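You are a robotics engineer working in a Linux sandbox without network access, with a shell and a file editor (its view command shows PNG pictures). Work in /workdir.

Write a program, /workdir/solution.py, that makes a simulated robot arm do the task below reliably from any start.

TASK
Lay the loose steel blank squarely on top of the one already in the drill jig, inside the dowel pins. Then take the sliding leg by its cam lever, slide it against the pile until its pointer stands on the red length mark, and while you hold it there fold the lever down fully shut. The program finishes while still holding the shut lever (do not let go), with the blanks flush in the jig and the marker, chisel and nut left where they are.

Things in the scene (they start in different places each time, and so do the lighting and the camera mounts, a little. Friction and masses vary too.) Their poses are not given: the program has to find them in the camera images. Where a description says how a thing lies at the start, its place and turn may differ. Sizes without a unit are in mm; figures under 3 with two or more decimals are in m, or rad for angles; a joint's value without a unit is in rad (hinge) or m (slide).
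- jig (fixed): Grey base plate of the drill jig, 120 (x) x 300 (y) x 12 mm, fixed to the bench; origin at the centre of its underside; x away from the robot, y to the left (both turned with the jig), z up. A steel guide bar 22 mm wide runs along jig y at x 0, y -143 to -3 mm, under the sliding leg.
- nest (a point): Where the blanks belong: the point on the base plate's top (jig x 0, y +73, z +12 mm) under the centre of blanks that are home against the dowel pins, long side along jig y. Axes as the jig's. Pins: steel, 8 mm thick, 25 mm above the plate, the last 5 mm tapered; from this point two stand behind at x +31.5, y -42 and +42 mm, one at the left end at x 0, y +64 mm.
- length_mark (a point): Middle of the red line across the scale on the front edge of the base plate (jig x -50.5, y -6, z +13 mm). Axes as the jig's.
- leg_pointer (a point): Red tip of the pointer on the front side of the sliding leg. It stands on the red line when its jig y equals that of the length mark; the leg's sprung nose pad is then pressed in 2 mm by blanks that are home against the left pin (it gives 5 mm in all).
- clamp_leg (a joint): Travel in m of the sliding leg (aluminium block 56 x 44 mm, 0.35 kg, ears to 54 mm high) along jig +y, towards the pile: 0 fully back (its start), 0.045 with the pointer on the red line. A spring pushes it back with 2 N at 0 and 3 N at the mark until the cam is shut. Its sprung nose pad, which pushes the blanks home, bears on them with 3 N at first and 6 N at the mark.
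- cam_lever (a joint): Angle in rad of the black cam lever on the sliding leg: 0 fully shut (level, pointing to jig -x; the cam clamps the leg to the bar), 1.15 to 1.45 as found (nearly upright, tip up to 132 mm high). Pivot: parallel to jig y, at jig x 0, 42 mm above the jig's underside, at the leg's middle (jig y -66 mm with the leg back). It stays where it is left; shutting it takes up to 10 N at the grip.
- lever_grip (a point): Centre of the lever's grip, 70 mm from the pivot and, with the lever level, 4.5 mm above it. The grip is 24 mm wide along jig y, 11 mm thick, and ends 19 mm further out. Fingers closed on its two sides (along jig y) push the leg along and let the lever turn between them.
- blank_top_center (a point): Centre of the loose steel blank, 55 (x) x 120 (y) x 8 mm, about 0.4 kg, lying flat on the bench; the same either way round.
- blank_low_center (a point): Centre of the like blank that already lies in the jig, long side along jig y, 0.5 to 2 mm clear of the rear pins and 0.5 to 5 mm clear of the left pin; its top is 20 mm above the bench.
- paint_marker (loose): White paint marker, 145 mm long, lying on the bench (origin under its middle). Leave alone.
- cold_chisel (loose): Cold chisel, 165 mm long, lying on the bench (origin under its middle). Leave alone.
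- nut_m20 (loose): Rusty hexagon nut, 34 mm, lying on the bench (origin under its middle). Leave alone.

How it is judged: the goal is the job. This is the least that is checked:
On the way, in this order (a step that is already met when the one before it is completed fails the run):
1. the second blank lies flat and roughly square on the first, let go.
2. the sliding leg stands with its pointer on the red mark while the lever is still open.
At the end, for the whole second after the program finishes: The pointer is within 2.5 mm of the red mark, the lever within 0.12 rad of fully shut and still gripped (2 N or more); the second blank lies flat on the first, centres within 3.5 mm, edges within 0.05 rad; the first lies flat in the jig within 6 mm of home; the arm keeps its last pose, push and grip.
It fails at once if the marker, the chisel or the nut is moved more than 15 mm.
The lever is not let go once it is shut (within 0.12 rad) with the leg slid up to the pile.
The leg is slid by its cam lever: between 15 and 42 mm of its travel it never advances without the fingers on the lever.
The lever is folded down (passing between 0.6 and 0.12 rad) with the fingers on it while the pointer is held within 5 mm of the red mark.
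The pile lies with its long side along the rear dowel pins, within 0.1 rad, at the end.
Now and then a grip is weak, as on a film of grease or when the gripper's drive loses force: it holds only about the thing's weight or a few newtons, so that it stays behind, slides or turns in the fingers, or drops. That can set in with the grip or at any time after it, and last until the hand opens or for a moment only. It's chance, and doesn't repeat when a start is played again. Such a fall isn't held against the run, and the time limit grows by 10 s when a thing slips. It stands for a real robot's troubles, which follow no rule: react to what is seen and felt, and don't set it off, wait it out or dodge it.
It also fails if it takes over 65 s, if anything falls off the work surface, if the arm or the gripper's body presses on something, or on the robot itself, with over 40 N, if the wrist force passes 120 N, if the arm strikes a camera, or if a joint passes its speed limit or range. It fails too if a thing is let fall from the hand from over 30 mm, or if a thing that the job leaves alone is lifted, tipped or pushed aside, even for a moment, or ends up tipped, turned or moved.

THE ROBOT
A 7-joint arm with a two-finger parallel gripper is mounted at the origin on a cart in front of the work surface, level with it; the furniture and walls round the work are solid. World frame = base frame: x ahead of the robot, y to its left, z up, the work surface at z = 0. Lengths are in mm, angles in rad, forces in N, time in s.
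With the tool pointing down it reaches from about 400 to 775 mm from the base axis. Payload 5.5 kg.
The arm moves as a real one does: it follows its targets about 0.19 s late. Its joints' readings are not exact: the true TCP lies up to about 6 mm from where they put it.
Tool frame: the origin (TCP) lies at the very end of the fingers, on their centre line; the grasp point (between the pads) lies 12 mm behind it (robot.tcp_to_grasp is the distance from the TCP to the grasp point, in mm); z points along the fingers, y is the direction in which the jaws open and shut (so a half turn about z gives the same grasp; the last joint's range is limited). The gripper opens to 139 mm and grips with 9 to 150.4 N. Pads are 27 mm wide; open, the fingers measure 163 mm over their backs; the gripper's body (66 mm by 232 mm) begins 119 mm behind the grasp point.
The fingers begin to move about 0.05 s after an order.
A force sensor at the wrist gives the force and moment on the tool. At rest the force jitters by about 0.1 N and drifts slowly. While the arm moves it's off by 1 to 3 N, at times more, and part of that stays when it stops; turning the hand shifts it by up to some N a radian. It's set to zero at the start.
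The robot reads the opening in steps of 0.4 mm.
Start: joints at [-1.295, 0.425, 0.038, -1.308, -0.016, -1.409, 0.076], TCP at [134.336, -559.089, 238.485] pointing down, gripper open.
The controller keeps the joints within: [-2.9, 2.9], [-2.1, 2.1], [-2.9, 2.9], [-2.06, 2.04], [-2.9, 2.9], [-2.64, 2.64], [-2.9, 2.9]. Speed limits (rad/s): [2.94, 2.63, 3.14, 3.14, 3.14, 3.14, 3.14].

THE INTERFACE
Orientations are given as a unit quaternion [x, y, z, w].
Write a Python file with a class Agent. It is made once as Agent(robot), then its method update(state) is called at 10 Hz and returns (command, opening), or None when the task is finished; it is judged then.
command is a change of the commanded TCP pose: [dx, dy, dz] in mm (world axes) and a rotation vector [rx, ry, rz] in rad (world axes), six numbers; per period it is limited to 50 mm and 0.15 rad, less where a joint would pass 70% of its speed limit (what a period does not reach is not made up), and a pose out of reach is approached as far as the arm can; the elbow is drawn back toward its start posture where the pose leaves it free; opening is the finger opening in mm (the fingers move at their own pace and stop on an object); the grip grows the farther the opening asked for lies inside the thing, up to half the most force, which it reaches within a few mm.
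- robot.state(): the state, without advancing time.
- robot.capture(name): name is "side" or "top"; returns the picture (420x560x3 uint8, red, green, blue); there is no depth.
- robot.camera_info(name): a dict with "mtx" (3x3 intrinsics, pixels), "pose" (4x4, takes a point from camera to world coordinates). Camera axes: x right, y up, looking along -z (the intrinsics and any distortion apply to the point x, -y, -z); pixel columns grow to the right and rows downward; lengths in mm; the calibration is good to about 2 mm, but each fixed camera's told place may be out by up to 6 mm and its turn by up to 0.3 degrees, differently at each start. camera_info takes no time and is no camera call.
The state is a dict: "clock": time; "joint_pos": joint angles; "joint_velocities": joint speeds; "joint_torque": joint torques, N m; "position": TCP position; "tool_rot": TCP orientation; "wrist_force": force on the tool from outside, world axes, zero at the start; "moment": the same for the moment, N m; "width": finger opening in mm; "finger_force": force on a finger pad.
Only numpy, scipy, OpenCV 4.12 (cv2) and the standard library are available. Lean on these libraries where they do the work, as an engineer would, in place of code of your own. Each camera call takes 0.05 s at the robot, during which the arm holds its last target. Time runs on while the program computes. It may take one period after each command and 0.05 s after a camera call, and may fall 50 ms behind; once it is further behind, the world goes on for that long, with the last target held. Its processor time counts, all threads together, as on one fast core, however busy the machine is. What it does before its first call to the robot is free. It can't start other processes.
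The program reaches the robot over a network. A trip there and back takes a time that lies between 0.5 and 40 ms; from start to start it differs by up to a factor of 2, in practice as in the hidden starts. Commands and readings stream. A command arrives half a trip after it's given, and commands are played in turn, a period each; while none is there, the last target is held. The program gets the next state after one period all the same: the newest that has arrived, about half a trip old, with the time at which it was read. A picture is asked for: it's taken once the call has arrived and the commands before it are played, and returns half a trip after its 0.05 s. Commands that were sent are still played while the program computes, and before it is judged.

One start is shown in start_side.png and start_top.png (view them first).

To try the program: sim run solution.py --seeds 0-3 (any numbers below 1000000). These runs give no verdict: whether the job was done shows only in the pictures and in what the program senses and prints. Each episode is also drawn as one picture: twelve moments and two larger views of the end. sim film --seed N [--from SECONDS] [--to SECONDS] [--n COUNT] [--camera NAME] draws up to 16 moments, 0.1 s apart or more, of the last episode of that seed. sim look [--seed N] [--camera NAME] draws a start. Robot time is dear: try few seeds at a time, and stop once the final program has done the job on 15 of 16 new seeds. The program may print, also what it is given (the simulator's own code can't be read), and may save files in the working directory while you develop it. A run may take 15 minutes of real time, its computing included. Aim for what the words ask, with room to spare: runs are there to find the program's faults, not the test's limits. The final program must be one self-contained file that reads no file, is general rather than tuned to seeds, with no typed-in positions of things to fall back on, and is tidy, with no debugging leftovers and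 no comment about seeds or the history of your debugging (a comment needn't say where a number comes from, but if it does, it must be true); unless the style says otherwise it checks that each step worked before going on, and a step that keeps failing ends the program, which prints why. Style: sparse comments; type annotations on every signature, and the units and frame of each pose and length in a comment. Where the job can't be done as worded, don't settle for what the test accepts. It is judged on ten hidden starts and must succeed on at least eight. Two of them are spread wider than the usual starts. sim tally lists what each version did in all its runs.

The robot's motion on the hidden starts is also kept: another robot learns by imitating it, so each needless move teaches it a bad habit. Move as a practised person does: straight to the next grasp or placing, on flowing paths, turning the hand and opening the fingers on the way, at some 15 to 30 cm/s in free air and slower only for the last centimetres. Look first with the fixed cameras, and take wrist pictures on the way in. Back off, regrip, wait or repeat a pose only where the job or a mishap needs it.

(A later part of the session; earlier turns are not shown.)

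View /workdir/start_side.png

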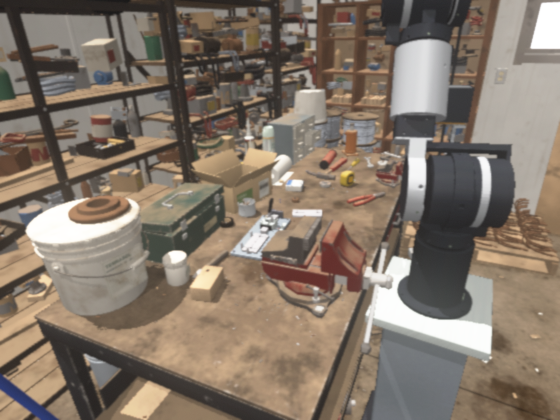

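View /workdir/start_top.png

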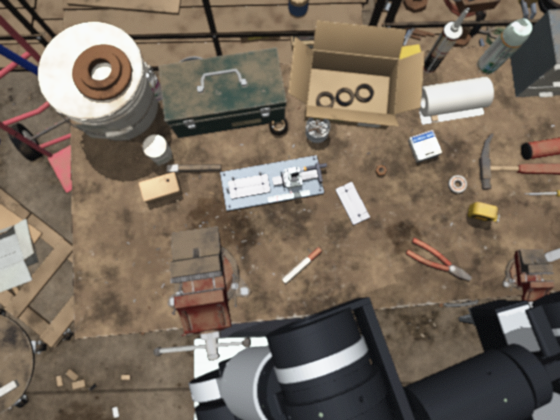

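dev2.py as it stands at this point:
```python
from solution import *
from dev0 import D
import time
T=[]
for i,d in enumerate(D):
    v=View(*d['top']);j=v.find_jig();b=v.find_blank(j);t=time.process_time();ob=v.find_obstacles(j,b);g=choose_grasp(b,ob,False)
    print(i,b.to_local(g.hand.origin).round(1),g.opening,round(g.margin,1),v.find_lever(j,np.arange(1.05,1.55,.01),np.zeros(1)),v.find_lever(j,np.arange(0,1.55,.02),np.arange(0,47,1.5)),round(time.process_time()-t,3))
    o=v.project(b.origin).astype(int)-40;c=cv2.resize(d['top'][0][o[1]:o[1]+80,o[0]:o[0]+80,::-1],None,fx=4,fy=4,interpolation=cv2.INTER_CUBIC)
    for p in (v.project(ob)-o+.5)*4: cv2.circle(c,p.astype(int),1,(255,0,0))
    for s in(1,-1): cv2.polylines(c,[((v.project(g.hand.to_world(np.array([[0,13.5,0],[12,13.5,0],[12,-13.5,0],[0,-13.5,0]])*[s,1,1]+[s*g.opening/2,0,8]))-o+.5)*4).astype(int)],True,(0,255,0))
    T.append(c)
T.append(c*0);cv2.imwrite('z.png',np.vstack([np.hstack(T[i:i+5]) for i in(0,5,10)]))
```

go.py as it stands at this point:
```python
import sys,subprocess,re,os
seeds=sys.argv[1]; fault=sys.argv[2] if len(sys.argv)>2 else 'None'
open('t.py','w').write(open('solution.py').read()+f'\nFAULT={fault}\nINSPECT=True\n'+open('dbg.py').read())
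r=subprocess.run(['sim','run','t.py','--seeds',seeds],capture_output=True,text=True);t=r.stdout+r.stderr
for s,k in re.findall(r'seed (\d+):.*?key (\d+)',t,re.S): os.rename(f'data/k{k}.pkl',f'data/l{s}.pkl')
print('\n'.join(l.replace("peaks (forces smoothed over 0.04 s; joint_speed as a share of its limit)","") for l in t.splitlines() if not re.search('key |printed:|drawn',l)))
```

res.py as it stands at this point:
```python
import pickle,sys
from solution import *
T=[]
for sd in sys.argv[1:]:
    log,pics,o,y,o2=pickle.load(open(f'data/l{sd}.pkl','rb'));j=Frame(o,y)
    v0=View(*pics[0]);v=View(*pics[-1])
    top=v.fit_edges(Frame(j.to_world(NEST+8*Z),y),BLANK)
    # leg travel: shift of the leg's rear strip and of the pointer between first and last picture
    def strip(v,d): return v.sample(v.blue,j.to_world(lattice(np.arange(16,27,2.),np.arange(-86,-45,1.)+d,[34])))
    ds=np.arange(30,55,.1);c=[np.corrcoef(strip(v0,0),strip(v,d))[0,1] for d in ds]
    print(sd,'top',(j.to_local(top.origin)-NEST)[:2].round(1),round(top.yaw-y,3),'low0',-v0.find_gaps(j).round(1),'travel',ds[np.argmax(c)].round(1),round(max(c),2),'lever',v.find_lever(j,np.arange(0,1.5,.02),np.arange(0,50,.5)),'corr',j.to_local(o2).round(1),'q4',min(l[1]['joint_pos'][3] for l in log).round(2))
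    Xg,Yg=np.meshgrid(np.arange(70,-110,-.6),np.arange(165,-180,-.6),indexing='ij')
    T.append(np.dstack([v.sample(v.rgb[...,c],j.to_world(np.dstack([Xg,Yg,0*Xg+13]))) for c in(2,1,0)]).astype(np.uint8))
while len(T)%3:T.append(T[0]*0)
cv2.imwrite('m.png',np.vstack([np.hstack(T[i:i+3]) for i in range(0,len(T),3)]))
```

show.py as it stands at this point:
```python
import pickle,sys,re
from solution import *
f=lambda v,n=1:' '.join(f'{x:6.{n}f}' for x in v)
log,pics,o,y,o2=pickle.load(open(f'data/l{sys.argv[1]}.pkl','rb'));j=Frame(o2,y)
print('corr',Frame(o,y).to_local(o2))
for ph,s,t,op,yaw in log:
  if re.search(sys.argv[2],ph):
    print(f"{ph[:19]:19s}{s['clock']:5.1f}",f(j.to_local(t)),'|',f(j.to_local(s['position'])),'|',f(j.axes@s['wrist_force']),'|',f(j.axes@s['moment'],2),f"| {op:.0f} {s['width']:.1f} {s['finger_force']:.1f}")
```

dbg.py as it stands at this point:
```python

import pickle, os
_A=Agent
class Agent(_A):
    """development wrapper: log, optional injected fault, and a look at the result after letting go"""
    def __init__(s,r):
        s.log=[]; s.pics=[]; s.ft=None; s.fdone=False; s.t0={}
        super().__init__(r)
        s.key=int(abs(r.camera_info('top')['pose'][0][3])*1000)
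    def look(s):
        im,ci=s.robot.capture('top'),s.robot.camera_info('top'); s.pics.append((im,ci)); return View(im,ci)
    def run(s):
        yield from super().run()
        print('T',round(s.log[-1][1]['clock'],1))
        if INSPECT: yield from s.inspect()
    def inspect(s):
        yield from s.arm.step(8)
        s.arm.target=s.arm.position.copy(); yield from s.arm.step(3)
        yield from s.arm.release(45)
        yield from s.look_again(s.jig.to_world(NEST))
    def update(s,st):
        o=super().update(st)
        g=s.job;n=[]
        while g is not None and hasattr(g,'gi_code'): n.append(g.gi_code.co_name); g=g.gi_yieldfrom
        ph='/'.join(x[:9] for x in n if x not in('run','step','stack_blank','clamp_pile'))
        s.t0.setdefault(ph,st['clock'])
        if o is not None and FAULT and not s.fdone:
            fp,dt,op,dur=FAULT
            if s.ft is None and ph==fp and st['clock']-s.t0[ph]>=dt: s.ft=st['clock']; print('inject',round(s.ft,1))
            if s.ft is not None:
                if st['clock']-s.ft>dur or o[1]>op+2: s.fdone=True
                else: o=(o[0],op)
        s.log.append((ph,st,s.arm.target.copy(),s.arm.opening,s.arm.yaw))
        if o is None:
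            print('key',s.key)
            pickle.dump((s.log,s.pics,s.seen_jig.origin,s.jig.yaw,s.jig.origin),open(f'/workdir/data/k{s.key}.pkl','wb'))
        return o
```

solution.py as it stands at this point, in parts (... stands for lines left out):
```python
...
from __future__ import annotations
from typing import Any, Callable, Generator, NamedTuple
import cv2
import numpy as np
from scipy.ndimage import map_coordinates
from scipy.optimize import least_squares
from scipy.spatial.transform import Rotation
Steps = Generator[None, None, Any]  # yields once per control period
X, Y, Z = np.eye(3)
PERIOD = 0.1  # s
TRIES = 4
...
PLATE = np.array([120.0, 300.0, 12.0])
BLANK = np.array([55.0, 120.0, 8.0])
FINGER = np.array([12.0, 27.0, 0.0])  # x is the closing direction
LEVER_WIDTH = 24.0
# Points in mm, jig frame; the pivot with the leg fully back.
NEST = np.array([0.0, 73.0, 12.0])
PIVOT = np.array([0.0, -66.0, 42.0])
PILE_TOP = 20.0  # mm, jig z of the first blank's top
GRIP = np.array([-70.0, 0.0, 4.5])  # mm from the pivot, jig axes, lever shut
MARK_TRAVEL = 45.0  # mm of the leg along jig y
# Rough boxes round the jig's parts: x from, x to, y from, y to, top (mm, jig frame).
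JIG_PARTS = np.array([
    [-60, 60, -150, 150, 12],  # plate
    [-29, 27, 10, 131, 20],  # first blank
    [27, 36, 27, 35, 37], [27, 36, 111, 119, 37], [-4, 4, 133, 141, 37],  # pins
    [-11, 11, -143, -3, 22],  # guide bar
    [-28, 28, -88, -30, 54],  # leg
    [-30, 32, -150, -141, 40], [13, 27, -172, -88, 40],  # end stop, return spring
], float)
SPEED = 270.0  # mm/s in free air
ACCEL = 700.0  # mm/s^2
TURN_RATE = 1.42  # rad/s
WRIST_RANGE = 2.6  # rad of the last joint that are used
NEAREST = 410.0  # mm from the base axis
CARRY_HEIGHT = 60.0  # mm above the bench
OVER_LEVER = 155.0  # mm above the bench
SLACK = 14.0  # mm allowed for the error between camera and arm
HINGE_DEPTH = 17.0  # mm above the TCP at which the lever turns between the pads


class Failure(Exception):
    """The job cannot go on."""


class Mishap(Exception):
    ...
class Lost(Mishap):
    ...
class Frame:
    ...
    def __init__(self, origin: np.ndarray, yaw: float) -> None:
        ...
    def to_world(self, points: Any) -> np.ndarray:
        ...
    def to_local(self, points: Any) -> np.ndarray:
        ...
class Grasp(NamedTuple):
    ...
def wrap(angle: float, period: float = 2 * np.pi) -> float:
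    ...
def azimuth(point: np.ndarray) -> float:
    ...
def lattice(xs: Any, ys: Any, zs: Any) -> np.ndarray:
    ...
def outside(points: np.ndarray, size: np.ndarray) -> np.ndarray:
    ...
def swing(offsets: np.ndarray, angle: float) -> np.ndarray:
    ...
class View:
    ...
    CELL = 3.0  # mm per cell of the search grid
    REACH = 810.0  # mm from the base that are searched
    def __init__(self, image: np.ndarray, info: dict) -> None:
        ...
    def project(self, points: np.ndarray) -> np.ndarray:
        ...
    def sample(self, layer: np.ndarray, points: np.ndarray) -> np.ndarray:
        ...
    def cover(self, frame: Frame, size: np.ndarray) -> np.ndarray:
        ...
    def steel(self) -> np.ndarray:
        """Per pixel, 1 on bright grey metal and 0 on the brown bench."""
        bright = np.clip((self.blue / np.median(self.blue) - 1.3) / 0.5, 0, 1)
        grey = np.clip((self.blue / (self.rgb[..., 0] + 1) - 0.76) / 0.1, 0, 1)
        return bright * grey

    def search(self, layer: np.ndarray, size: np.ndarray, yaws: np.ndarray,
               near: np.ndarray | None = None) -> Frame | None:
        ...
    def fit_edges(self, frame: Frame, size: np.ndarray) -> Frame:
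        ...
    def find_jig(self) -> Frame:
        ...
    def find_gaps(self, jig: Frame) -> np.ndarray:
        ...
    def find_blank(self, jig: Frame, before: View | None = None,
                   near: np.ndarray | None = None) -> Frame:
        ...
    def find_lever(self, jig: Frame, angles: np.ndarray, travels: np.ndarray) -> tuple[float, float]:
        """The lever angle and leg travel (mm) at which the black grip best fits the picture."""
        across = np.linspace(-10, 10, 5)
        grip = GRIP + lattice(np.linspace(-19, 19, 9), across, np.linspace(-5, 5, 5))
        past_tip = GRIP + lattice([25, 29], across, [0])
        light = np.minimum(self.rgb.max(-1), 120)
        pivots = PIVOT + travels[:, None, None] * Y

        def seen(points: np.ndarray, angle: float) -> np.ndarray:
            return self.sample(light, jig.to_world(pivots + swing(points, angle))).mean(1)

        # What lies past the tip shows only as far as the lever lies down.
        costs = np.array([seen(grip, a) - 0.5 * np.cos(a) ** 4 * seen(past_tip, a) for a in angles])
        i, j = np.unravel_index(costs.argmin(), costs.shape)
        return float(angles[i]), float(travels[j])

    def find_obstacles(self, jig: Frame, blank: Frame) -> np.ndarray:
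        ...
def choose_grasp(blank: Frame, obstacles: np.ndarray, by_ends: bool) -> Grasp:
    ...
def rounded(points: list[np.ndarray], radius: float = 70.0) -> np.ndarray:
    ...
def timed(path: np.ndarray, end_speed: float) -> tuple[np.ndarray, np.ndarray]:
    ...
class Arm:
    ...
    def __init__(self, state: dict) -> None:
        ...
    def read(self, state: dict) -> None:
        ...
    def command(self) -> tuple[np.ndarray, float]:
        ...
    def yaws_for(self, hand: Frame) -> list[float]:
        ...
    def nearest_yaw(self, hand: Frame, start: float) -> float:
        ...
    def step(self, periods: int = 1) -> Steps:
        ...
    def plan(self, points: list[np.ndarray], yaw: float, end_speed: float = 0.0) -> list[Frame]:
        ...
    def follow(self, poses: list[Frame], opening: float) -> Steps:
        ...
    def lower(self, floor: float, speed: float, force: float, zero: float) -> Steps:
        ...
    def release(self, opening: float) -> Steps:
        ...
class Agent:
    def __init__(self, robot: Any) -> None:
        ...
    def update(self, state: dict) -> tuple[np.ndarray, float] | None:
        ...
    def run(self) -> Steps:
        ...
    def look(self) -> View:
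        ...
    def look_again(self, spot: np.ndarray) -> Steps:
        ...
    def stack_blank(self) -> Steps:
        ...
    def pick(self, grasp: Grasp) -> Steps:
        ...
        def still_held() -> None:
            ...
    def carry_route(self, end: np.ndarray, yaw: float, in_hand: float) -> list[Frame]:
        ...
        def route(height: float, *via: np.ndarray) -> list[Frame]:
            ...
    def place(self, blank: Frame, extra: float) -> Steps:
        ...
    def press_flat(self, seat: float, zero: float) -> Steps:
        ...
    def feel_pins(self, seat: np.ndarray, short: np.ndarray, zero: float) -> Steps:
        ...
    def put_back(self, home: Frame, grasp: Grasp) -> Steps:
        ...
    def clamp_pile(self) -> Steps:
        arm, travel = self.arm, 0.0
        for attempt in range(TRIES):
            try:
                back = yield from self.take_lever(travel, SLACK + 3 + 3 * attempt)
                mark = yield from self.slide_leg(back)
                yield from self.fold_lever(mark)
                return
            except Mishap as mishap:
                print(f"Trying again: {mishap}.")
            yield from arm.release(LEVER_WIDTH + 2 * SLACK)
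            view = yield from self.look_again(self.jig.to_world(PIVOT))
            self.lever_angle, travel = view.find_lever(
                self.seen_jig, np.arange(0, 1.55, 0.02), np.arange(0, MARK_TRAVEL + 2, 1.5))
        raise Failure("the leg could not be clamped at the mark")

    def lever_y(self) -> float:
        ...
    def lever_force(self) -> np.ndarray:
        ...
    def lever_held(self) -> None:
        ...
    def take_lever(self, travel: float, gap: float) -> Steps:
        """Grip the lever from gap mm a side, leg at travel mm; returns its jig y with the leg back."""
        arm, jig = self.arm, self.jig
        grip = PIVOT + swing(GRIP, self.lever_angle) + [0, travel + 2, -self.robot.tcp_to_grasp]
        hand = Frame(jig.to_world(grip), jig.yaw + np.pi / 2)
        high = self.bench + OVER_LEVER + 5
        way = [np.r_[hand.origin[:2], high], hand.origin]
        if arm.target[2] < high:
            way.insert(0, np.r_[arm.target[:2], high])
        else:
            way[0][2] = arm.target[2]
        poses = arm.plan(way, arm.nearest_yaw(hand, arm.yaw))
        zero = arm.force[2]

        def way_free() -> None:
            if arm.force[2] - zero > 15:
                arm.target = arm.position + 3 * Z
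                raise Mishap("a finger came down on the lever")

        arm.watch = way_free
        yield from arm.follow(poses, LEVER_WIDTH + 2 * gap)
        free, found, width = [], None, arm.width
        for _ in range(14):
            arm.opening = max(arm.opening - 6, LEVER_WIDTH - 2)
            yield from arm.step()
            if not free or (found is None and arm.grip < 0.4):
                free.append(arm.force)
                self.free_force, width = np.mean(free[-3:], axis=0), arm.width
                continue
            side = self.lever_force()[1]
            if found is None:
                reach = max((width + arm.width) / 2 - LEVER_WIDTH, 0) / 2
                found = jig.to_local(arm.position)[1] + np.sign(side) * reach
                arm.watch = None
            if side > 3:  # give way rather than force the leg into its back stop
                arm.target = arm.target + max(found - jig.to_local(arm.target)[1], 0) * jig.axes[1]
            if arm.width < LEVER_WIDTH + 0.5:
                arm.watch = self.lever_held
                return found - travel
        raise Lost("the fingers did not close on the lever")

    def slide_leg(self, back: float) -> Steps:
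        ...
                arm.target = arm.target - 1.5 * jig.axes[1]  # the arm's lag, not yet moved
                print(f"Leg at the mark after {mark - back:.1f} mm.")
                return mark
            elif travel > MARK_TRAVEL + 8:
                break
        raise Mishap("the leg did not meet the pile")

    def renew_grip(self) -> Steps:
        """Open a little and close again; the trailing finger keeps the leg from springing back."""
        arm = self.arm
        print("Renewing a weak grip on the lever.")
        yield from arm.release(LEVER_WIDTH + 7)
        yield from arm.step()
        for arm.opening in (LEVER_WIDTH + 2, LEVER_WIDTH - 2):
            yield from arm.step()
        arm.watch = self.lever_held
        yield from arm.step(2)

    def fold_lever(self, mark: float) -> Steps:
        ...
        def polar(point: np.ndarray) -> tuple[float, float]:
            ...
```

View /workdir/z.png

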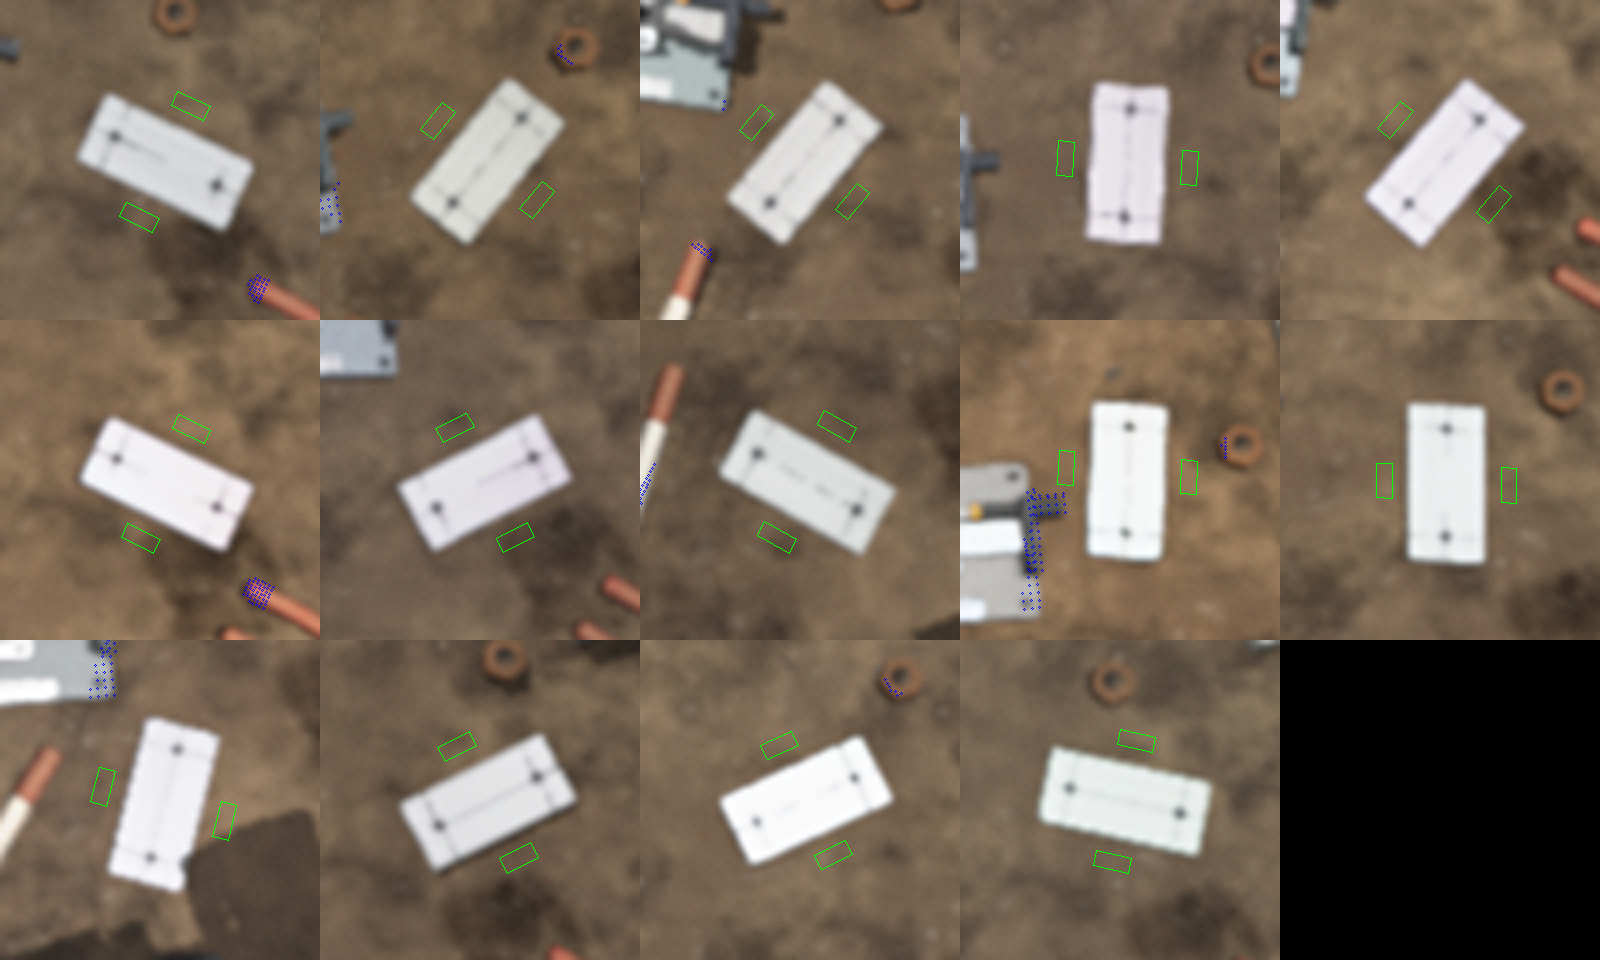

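```bash
cd /workdir; python3 - <<'E'
s=open('solution.py').read()
s=s.replace("lattice([25, 29], across","lattice([-25, -29], across")
s=s.replace("""np.array([seen(grip, a) - 0.5 * np.cos(a) ** 4 * seen(past_tip, a) for a in angles])""","""np.array([seen(grip, a) + 0.5 * np.cos(a) ** 2 * (120 - seen(past_tip, a))
                          for a in angles])""")
s=s.replace("np.median(self.blue) - 1.3) / 0.5","np.median(self.blue) - 1.0) / 0.35")
open('solution.py','w').write(s)
E
python3 dev2.py | cut -c1-110; python3 go.py 1-2; python3 res.py 1 2; python3 show.py 1 'lever$|slide|fold' | cut -c1-150
```

View /workdir/m.png

```text
0 [0. 0. 0.] 83.0 14.0 (1.3000000000000003, 0.0) (1.3, 0.0) 0.069
1 [0. 0. 0.] 83.0 14.0 (1.2400000000000002, 0.0) (1.24, 3.0) 0.069
2 [0. 0. 0.] 83.0 14.0 (1.2200000000000002, 0.0) (1.22, 0.0) 0.066
3 [0. 0. 0.] 83.0 14.0 (1.3800000000000003, 0.0) (1.3800000000000001, 1.5) 0.066
4 [0. 0. 0.] 83.0 14.0 (1.2900000000000003, 0.0) (1.28, 3.0) 0.066
5 [0. 0. 0.] 83.0 14.0 (1.1900000000000002, 0.0) (1.2, 3.0) 0.065
6 [0. 0. 0.] 83.0 14.0 (1.3200000000000003, 0.0) (1.32, 0.0) 0.065
7 [0. 0. 0.] 83.0 14.0 (1.2700000000000002, 0.0) (1.26, 1.5) 0.065
8 [ 0. -6.  0.] 83.0 14.0 (1.2700000000000002, 0.0) (1.28, 1.5) 0.065
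9 [0. 0. 0.] 83.0 14.0 (1.3000000000000003, 0.0) (1.3, 1.5) 0.066
10 [0. 0. 0.] 83.0 14.0 (1.3800000000000003, 0.0) (1.3800000000000001, 1.5) 0.065
11 [0. 0. 0.] 83.0 14.0 (1.2300000000000002, 0.0) (1.24, 0.0) 0.065
12 [0. 0. 0.] 83.0 14.0 (1.2000000000000002, 0.0) (1.2, 1.5) 0.066
13 [0. 0. 0.] 83.0 14.0 (1.3600000000000003, 0.0) (1.36, 0.0) 0.063
seed 1: stopped at 25.58 s: the force at the wrist passed 120 N (25.58 s, 0.34 s of it while the program computed)
  : {'wrist_N': 120.08, 'joint_speed': 0.54}
    Blank laid +0.6, -0.5 mm from the first.
    Leg at the mark after 45.7 mm.
    Trying again: the lever did not reach its stop.
    Leg at the mark after 47.1 mm.
seed 2: stopped at 32.65 s: the force at the wrist passed 120 N (32.65 s, 0.38 s of it while the program computed)
  : {'wrist_N': 120.39, 'joint_speed': 0.51}
    Blank laid +0.9, -0.1 mm from the first.
    Leg at the mark after 45.9 mm.
    Trying again: the lever did not reach its stop.
    Trying again: the leg is blocked after 37 mm.
    Leg at the mark after 41.4 mm.
2 run
Traceback (most recent call last):
  File "/workdir/res.py", line 5, in <module>
    log,pics,o,y,o2=pickle.load(open(f'data/l{sd}.pkl','rb'));j=Frame(o,y)
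                                ~~~~^^^^^^^^^^^^^^^^^^^^^^^^
FileNotFoundError: [Errno 2] No such file or directory: 'data/l1.pkl'
Traceback (most recent call last):
  File "/workdir/show.py", line 4, in <module>
    log,pics,o,y,o2=pickle.load(open(f'data/l{sys.argv[1]}.pkl','rb'));j=Frame(o2,y)
                                ~~~~^^^^^^^^^^^^^^^^^^^^^^^^^^^^^^^^^
FileNotFoundError: [Errno 2] No such file or directory: 'data/l1.pkl'
```

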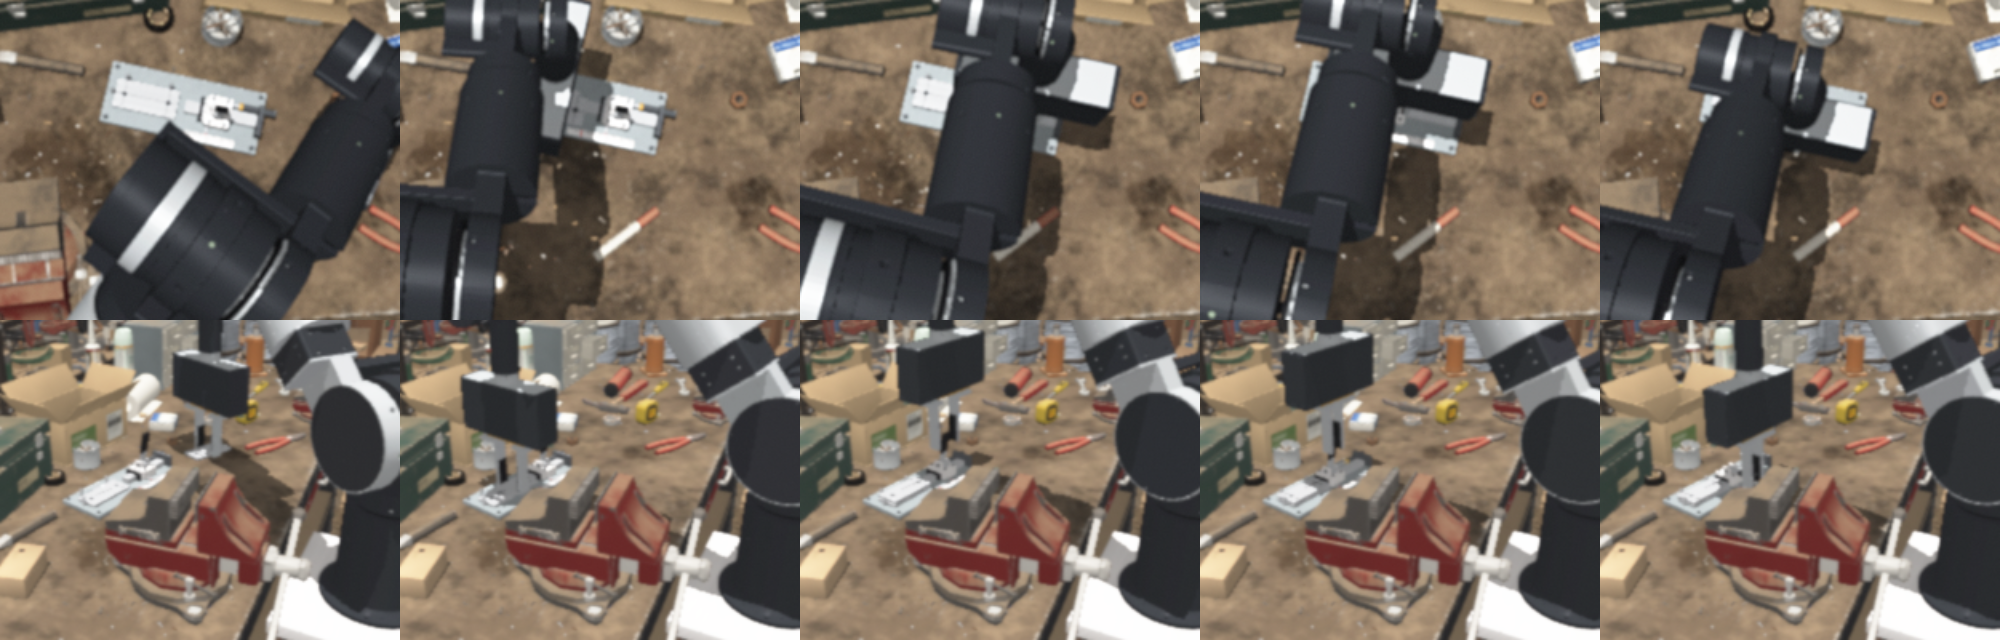

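```bash
cd /workdir; python3 - <<'E'
s=open('dbg.py').read()
s=s.replace("*1000)\n","*1000); print('key',s.key)\n")
s=s.replace("        if o is None:\n            print('key',s.key)\n","        if o is None or len(s.log)%5==0:\n")
open('dbg.py','w').write(s)
E
sed -i 's/^TRIES = 4/TRIES = 1/' solution.py; python3 go.py 1;sed -i 's/^TRIES = 1/TRIES = 4/' solution.py; python3 res.py 1; python3 show.py 1 'leve$|slide|fold' | cut -c1-150
```

```text
seed 1: ran (22.18 s, 0.33 s of it while the program computed)
  : {'wrist_N': 105.46, 'joint_speed': 0.54}
    Blank laid +0.6, -0.5 mm from the first.
    Leg at the mark after 45.8 mm.
    Trying again: the lever did not reach its stop.
    Stopped: the leg could not be clamped at the mark.
1 run
1 top [-0.2 -0.2] -0.004 low0 [-1.3 -1.2] travel 41.4 0.88 lever (0.0, 43.0) corr [8.1 0.  4.1] q4 -1.88
corr [8.13899356e+00 4.26995339e-16 4.11416292e+00]
take_leve           12.3  -18.5  -64.0   98.2 |  -17.6  -63.5  115.6 |    1.2    0.8   -0.8 |   0.04  -0.04   0.04 | 52 58.0 0.0
take_leve           12.4  -18.5  -64.0   98.2 |  -18.5  -64.5  105.9 |    0.4    0.8   -0.9 |  -0.01  -0.02   0.03 | 46 56.1 0.0
take_leve           12.5  -18.5  -64.0   98.2 |  -18.7  -64.4  101.1 |    0.3    1.4   -0.7 |   0.03  -0.01   0.02 | 40 50.8 0.0
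take_leve           12.6  -18.5  -64.0   98.2 |  -18.4  -64.2   99.7 |    0.6    1.4    0.0 |   0.03  -0.05   0.02 | 34 44.7 0.0
take_leve           12.7  -18.5  -64.0   98.2 |  -18.7  -64.8   99.4 |    0.4   -1.8    2.7 |  -0.73  -0.11   0.03 | 28 38.7 1.1
take_leve           12.8  -18.5  -64.0   98.2 |  -18.7  -64.8   99.3 |    0.5   -1.5    2.6 |  -0.73  -0.01   0.01 | 22 32.6 1.2
take_leve           12.9  -18.5  -64.0   98.2 |  -18.7  -64.7   98.9 |    0.5   -1.7    2.6 |  -0.75  -0.01   0.01 | 22 26.5 1.2
slide_leg           13.0  -18.5  -61.5   98.2 |  -18.7  -64.7   98.8 |   -2.7   -0.5    9.4 |  -0.60   0.88  -0.02 | 22 23.5 70.2
slide_leg           13.1  -18.5  -56.5   98.2 |  -18.7  -64.8   98.7 |   -2.2   -0.8    8.0 |  -0.66   0.74  -0.02 | 22 23.5 70.6
slide_leg           13.2  -18.5  -49.5   98.2 |  -18.7  -64.2   98.8 |   -0.1   -1.8    6.8 |  -0.88   0.18   0.00 | 22 23.5 70.6
slide_leg           13.3  -18.5  -42.5   98.2 |  -18.6  -61.9   98.7 |   -2.6   -1.9   12.4 |  -0.92   0.94  -0.02 | 22 23.5 70.6
slide_leg           13.4  -18.5  -37.7   98.2 |  -18.6  -57.9   98.6 |   -4.8   -2.6   22.4 |  -0.94   1.33  -0.02 | 22 23.5 70.6
slide_leg           13.5  -18.5  -34.9   98.2 |  -18.6  -51.6   98.6 |   -4.3   -2.0   18.9 |  -0.94   1.27  -0.05 | 22 23.5 70.6
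slide_leg           13.6  -18.5  -33.3   98.2 |  -18.6  -45.1   98.7 |   -3.9   -1.7   15.5 |  -0.92   1.23  -0.08 | 22 23.5 70.6
slide_leg           13.7  -18.5  -32.2   98.2 |  -18.5  -40.1   98.7 |   -3.7   -1.8   15.4 |  -0.93   1.21  -0.12 | 22 23.5 70.6
slide_leg           13.8  -18.5  -31.1   98.2 |  -18.5  -37.1   98.6 |   -3.8   -1.8   15.4 |  -0.96   1.20  -0.10 | 22 23.5 70.6
slide_leg           13.9  -18.5  -30.0   98.2 |  -18.5  -35.2   98.6 |   -4.0   -1.8   16.3 |  -0.96   1.18  -0.10 | 22 23.5 70.6
slide_leg           14.0  -18.5  -28.9   98.2 |  -18.5  -33.9   98.6 |   -3.7   -2.2   16.1 |  -0.97   1.14  -0.06 | 22 23.5 70.6
slide_leg           14.1  -18.5  -27.8   98.2 |  -18.5  -32.8   98.7 |   -3.5   -3.1   14.2 |  -1.32   1.05  -0.09 | 22 23.5 70.7
slide_leg           14.2  -18.5  -26.7   98.2 |  -18.5  -31.8   98.7 |   -2.9   -3.6   11.6 |  -1.42   0.95  -0.07 | 22 23.5 70.6
slide_leg           14.3  -18.5  -25.6   98.2 |  -18.5  -30.8   98.7 |   -2.9   -3.5    9.9 |  -1.40   0.85  -0.07 | 22 23.5 70.6
slide_leg           14.4  -18.5  -24.5   98.2 |  -18.5  -30.1   98.8 |   -2.2   -5.9    5.4 |  -2.11   0.65  -0.07 | 22 23.5 70.7
slide_leg           14.5  -18.5  -23.4   98.2 |  -18.4  -29.2   98.7 |   -1.5   -7.0    3.4 |  -2.45   0.54  -0.08 | 22 23.5 70.8
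fold_leve           14.6  -20.3  -24.8   97.8 |  -18.5  -28.4   98.8 |   -1.1   -8.1    1.4 |  -2.81   0.44  -0.08 | 22 23.5 70.8
fold_leve           14.7  -23.9  -24.9   96.7 |  -18.4  -27.5   98.8 |   -0.6   -9.5   -0.1 |  -3.12   0.31  -0.08 | 22 23.5 70.8
fold_leve           14.8  -29.4  -25.1   95.0 |  -18.6  -27.4   98.7 |    0.3   -8.7    7.7 |  -2.92   0.07  -0.04 | 22 23.5 70.8
fold_leve           14.9  -35.9  -25.1   92.8 |  -19.5  -28.1   98.4 |    1.9   -8.0   21.8 |  -2.61  -0.85  -0.02 | 22 23.5 70.8
fold_leve           15.0  -42.4  -25.0   90.0 |  -20.9  -28.5   97.9 |    7.2   -7.8   23.8 |  -2.50  -2.62  -0.02 | 22 23.5 70.8
fold_leve           15.1  -48.3  -25.0   86.3 |  -25.2  -28.5   96.4 |    9.3   -8.5   14.7 |  -2.72  -3.23  -0.07 | 22 23.5 71.0
fold_leve           15.2  -53.7  -24.9   81.8 |  -30.9  -28.2   94.0 |   11.5   -8.5    7.5 |  -2.83  -3.88  -0.13 | 22 23.5 71.3
fold_leve           15.3  -58.6  -25.0   76.7 |  -36.8  -28.1   91.1 |   12.5   -9.1    5.0 |  -2.90  -4.13  -0.16 | 22 23.5 71.5
fold_leve           15.4  -63.0  -25.0   71.3 |  -42.6  -28.1   87.5 |   11.6   -9.0    7.9 |  -2.91  -3.92  -0.20 | 22 23.5 71.8
fold_leve           15.5  -67.0  -25.0   65.5 |  -48.3  -28.2   83.2 |    9.3   -8.4   10.2 |  -2.83  -3.34  -0.24 | 22 23.5 72.0
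fold_leve           15.6  -70.5  -24.9   59.3 |  -53.7  -28.2   78.3 |    7.0   -8.6   11.8 |  -2.80  -2.85  -0.27 | 22 23.5 72.2
fold_leve           15.7  -73.3  -24.9   53.4 |  -58.2  -28.3   73.3 |    5.8   -7.5   13.4 |  -2.71  -2.48  -0.29 | 22 23.5 72.2
fold_leve           15.8  -75.2  -24.9   48.5 |  -62.1  -28.3   68.2 |    4.6   -8.5   14.4 |  -2.68  -2.00  -0.31 | 22 23.5 72.2
fold_leve           15.9  -76.6  -24.8   44.4 |  -65.9  -28.4   62.4 |    3.6   -8.6   15.9 |  -2.73  -1.68  -0.34 | 22 23.5 72.1
fold_leve           16.0  -77.4  -24.8   41.1 |  -68.8  -28.4   56.6 |    5.8   -8.4   12.5 |  -2.72  -2.28  -0.34 | 22 23.5 71.9
fold_leve           16.1  -78.0  -24.7   38.5 |  -71.0  -28.4   51.5 |    3.3   -9.3   12.3 |  -2.85  -1.78  -0.36 | 22 23.5 71.9
fold_leve           16.2  -78.3  -24.7   36.3 |  -72.5  -28.3   47.3 |    4.0   -9.1   11.3 |  -2.94  -1.82  -0.36 | 22 23.5 71.9
fold_leve           16.3  -78.5  -24.6   34.6 |  -73.5  -28.3   43.9 |    4.9   -9.3   12.7 |  -2.83  -1.91  -0.36 | 22 23.5 71.8
fold_leve           16.4  -78.7  -24.6   33.0 |  -74.3  -28.3   41.1 |    3.0   -9.6   13.7 |  -2.97  -1.59  -0.39 | 22 23.5 71.8
fold_leve           16.5  -78.8  -24.6   31.4 |  -74.7  -28.2   38.8 |    3.5   -9.9    9.8 |  -3.05  -1.72  -0.39 | 22 23.5 71.9
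fold_leve           16.6  -78.9  -24.6   29.9 |  -75.2  -28.2   36.9 |    2.5   -9.7   13.6 |  -2.96  -1.47  -0.39 | 22 23.5 71.8
fold_leve           16.7  -79.0  -24.6   28.3 |  -75.3  -28.2   35.3 |    2.3   -9.2   11.7 |  -2.87  -1.40  -0.36 | 22 23.5 71.8
fold_leve           16.8  -79.0  -24.6   26.7 |  -75.7  -28.1   33.6 |    2.1   -9.9   11.7 |  -2.99  -1.30  -0.40 | 22 23.5 71.8
fold_leve           16.9  -79.1  -24.6   25.1 |  -76.0  -28.1   32.1 |    0.5   -9.4   15.5 |  -2.83  -1.37  -0.38 | 22 23.5 71.7
fold_leve           17.0  -79.1  -24.6   23.5 |  -76.0  -28.1   30.5 |    1.0   -9.9   12.6 |  -2.96  -1.06  -0.39 | 22 23.5 71.7
fold_leve           17.1  -79.0  -24.6   22.0 |  -76.2  -28.1   28.9 |    2.0   -8.8   14.7 |  -2.74  -1.19  -0.35 | 22 23.5 71.6
fold_leve           17.2  -79.1  -24.6   20.4 |  -76.2  -28.2   27.6 |   -1.7   -6.6   33.3 |  -2.20  -0.29  -0.31 | 22 23.5 71.3
fold_leve           17.3  -79.2  -24.5   18.8 |  -76.2  -28.3   26.6 |   -5.4   -4.2   49.5 |  -1.35   0.72  -0.26 | 22 23.5 71.0
fold_leve           17.4  -79.4  -24.5   17.1 |  -76.4  -28.4   25.6 |   -8.0   -2.8   63.2 |  -0.78   1.49  -0.21 | 22 23.5 70.6
fold_leve           17.5  -79.7  -24.4   15.5 |  -76.4  -28.5   24.6 |  -10.4    0.2   77.5 |  -0.19   2.24  -0.16 | 22 23.5 69.9
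fold_leve           17.6  -79.9  -24.3   13.9 |  -76.5  -28.6   23.4 |  -12.8    1.7   90.3 |  -0.04   2.91  -0.15 | 22 23.5 69.2
fold_leve           17.7  -80.0  -24.2   12.2 |  -76.5  -28.6   22.2 |  -11.7    3.4   97.8 |   0.24   2.98  -0.13 | 22 23.5 67.9
```

```bash
cd /workdir; python3 - <<'E'
s=open('solution.py').read()
i=s.index("    def renew_grip")
s=s[:i]+'''    def renew_grip(self, rise: float = 0.0) -> Steps:
        """Open a little and close rise mm higher; the trailing finger holds the leg meanwhile."""
        arm = self.arm
        self.renewals += 1
        if self.renewals > 2:
            raise Mishap("the grip on the lever stays weak")
        print("Renewing a weak grip on the lever.")
        yield from arm.release(max(arm.width, LEVER_WIDTH) + 7)
        arm.target = arm.target + rise * Z
        yield from arm.step(4 if rise else 1)
        for arm.opening in (LEVER_WIDTH + 2, LEVER_WIDTH - 2):
            yield from arm.step()
        arm.watch = self.lever_held
        yield from arm.step(2)

    def fold_lever(self, mark: float) -> Steps:
        """Swing the lever down to its stop while keeping it at jig y mark (mm)."""
        arm, jig = self.arm, self.jig
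        centre = PIVOT - HOLD_DEPTH * Z  # of the TCP's arc: mm, jig frame

        def on_arc() -> tuple[float, float]:
            """The hand's distance (mm) from the centre, and the lever angle it stands for."""
            x, _, z = jig.to_local(arm.position) - centre
            return float(np.hypot(x, z)), float(np.arctan2(z, -x) - np.arctan2(HOLD[2], -HOLD[0]))

        y = jig.to_local(arm.target)[1]
        while True:
            radius, start = on_arc()
            aim = angle = firm = start
            rate, weak, loads = 0.0, 0, []
            # A lever that may already be shut is never let go, however weak the grip.
            while angle > -0.15 and (weak < 2 or firm < SHUT):
                rate = min(rate + 0.25, np.interp(aim, [0.02, 0.35], [0.16, 0.75]))  # rad/s
                aim -= rate * PERIOD
                radius += np.clip(0.04 * self.lever_force() @ swing(-X, angle), -1, 1)
                y += np.clip(0.2 * (mark - self.lever_y()), -1, 1)
                point = centre + swing(HOLD * radius / np.linalg.norm(HOLD), aim)
                arm.target = jig.to_world([point[0], y, point[2]])
                yield from arm.step()
                _, angle = on_arc()
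                load = self.lever_force() @ swing(Z, angle)
                if angle < SHUT and load > max(np.median(loads[-10:] or [0]), 11) + 9:
                    arm.target = np.r_[arm.target[:2], arm.position[2]]
                    return
                if load > 55 or angle - aim > 0.5:
                    raise Mishap("the lever is blocked")
                loads.append(load)
                # A sound grip resists the lever's turning between the pads.
                weak = weak + 1 if load < 5.5 and start - angle > 0.05 else 0
                firm = firm if weak else angle
            arm.target = arm.target + swing(Z, angle) @ jig.axes * (angle - aim) * radius
            if weak >= 2 and firm < SHUT:
                raise Failure(f"the grip went weak with the lever about {firm:.2f} rad from its stop")
            yield from arm.step(2)
            yield from self.renew_grip(5.0 * np.cos(angle) if weak >= 2 else 16.0)

    def check_clamped(self, mark: float) -> Steps:
        """Make sure that the lever is still gripped, at jig y mark (mm)."""
        arm = self.arm
        arm.watch = None
        yield from arm.step(3)
        off = self.lever_y() - mark
        if abs(off) > 2 or arm.grip < 2:
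            raise Failure(f"the lever is shut {off:+.1f} mm from the mark, grip {arm.grip:.0f} N")
        height = self.jig.to_local(arm.position)[2] + HOLD_DEPTH - PIVOT[2] - HOLD[2]
        print(f"Lever on its stop ({height:+.1f} mm from level), pressed with "
              f"{self.lever_force()[2]:.0f} N, {off:+.1f} mm from the mark, grip {arm.grip:.0f} N.")
'''
s=s.replace("                yield from self.fold_lever(mark)\n","                yield from self.fold_lever(mark)\n                yield from self.check_clamped(mark)\n")
s=s.replace("HINGE_DEPTH = 17.0  # mm above the TCP at which the lever turns between the pads","HOLD = GRIP - 5 * X  # point about which the lever turns between the pads; units and axes as GRIP\nHOLD_DEPTH = 17.5  # mm from the TCP up to that point")
s=s.replace("MARK_TRAVEL = 45.0  # mm of the leg along jig y\n","MARK_TRAVEL = 45.0  # mm of the leg along jig y\nSHUT = 0.12  # rad from its stop within which the lever counts as shut\n")
s=s.replace("swing(GRIP, self.lever_angle) + [0, travel + 2, -self.robot.tcp_to_grasp]","swing(HOLD, self.lever_angle) + [0, travel + 2, -HOLD_DEPTH]")
s=s.replace("        for attempt in range(TRIES):\n            try:","        for attempt in range(TRIES):\n            self.renewals = 0\n            try:")
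open('solution.py','w').write(s)
E
python3 go.py 2-5; python3 res.py 2 3 4 5
```

View /workdir/m.png

```text
seed 2: ran (23.12 s, 0.27 s of it while the program computed)
  : {'wrist_N': 43.72, 'joint_speed': 0.51}
    Blank laid +1.0, -0.1 mm from the first.
    Leg at the mark after 45.8 mm.
    Lever on its stop (-2.8 mm from level), pressed with 20 N, -0.0 mm from the mark, grip 69 N.
    T 17.2
seed 3: ran (25.1 s, 0.27 s of it while the program computed)
  : {'wrist_N': 45.85, 'joint_speed': 0.54}
    Blank laid +0.5, -0.3 mm from the first.
    Leg at the mark after 45.3 mm.
    Lever on its stop (-4.3 mm from level), pressed with 25 N, -0.0 mm from the mark, grip 68 N.
    T 19.5
seed 4: ran (25.62 s, 0.28 s of it while the program computed)
  : {'wrist_N': 49.52, 'joint_speed': 0.52}
    Blank laid +0.6, -0.1 mm from the first.
    Leg at the mark after 46.1 mm.
    Lever on its stop (-2.6 mm from level), pressed with 22 N, -0.0 mm from the mark, grip 69 N.
    T 19.8
seed 5: ran (23.82 s, 0.27 s of it while the program computed)
  : {'wrist_N': 41.86, 'joint_speed': 0.51}
    Blank laid +1.2, -0.6 mm from the first.
    Leg at the mark after 45.9 mm.
    Lever on its stop (-3.4 mm from level), pressed with 20 N, +0.0 mm from the mark, grip 69 N.
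    T 18.0
4 run
2 top [ 0.2 -0.9] 0.003 low0 [-0.8 -1.7] travel 37.6 0.92 lever (0.1, 34.5) corr [-1.2 -0.   4.5] q4 -1.61
3 top [-0.5 -0.8] -0.003 low0 [-1.1 -1.3] travel 39.4 0.86 lever (0.0, 38.0) corr [ 4.9 -0.   4.7] q4 -1.9
4 top [ 0.2 -1.9] 0.002 low0 [-0.8 -2.5] travel 38.6 0.95 lever (0.0, 40.0) corr [11.3 -0.   4.5] q4 -1.67
5 top [-0.5 -1.4] -0.002 low0 [-1.5 -4.1] travel 38.0 0.9 lever (0.02, 36.5) corr [ 5.4 -0.   4.9] q4 -1.61
```

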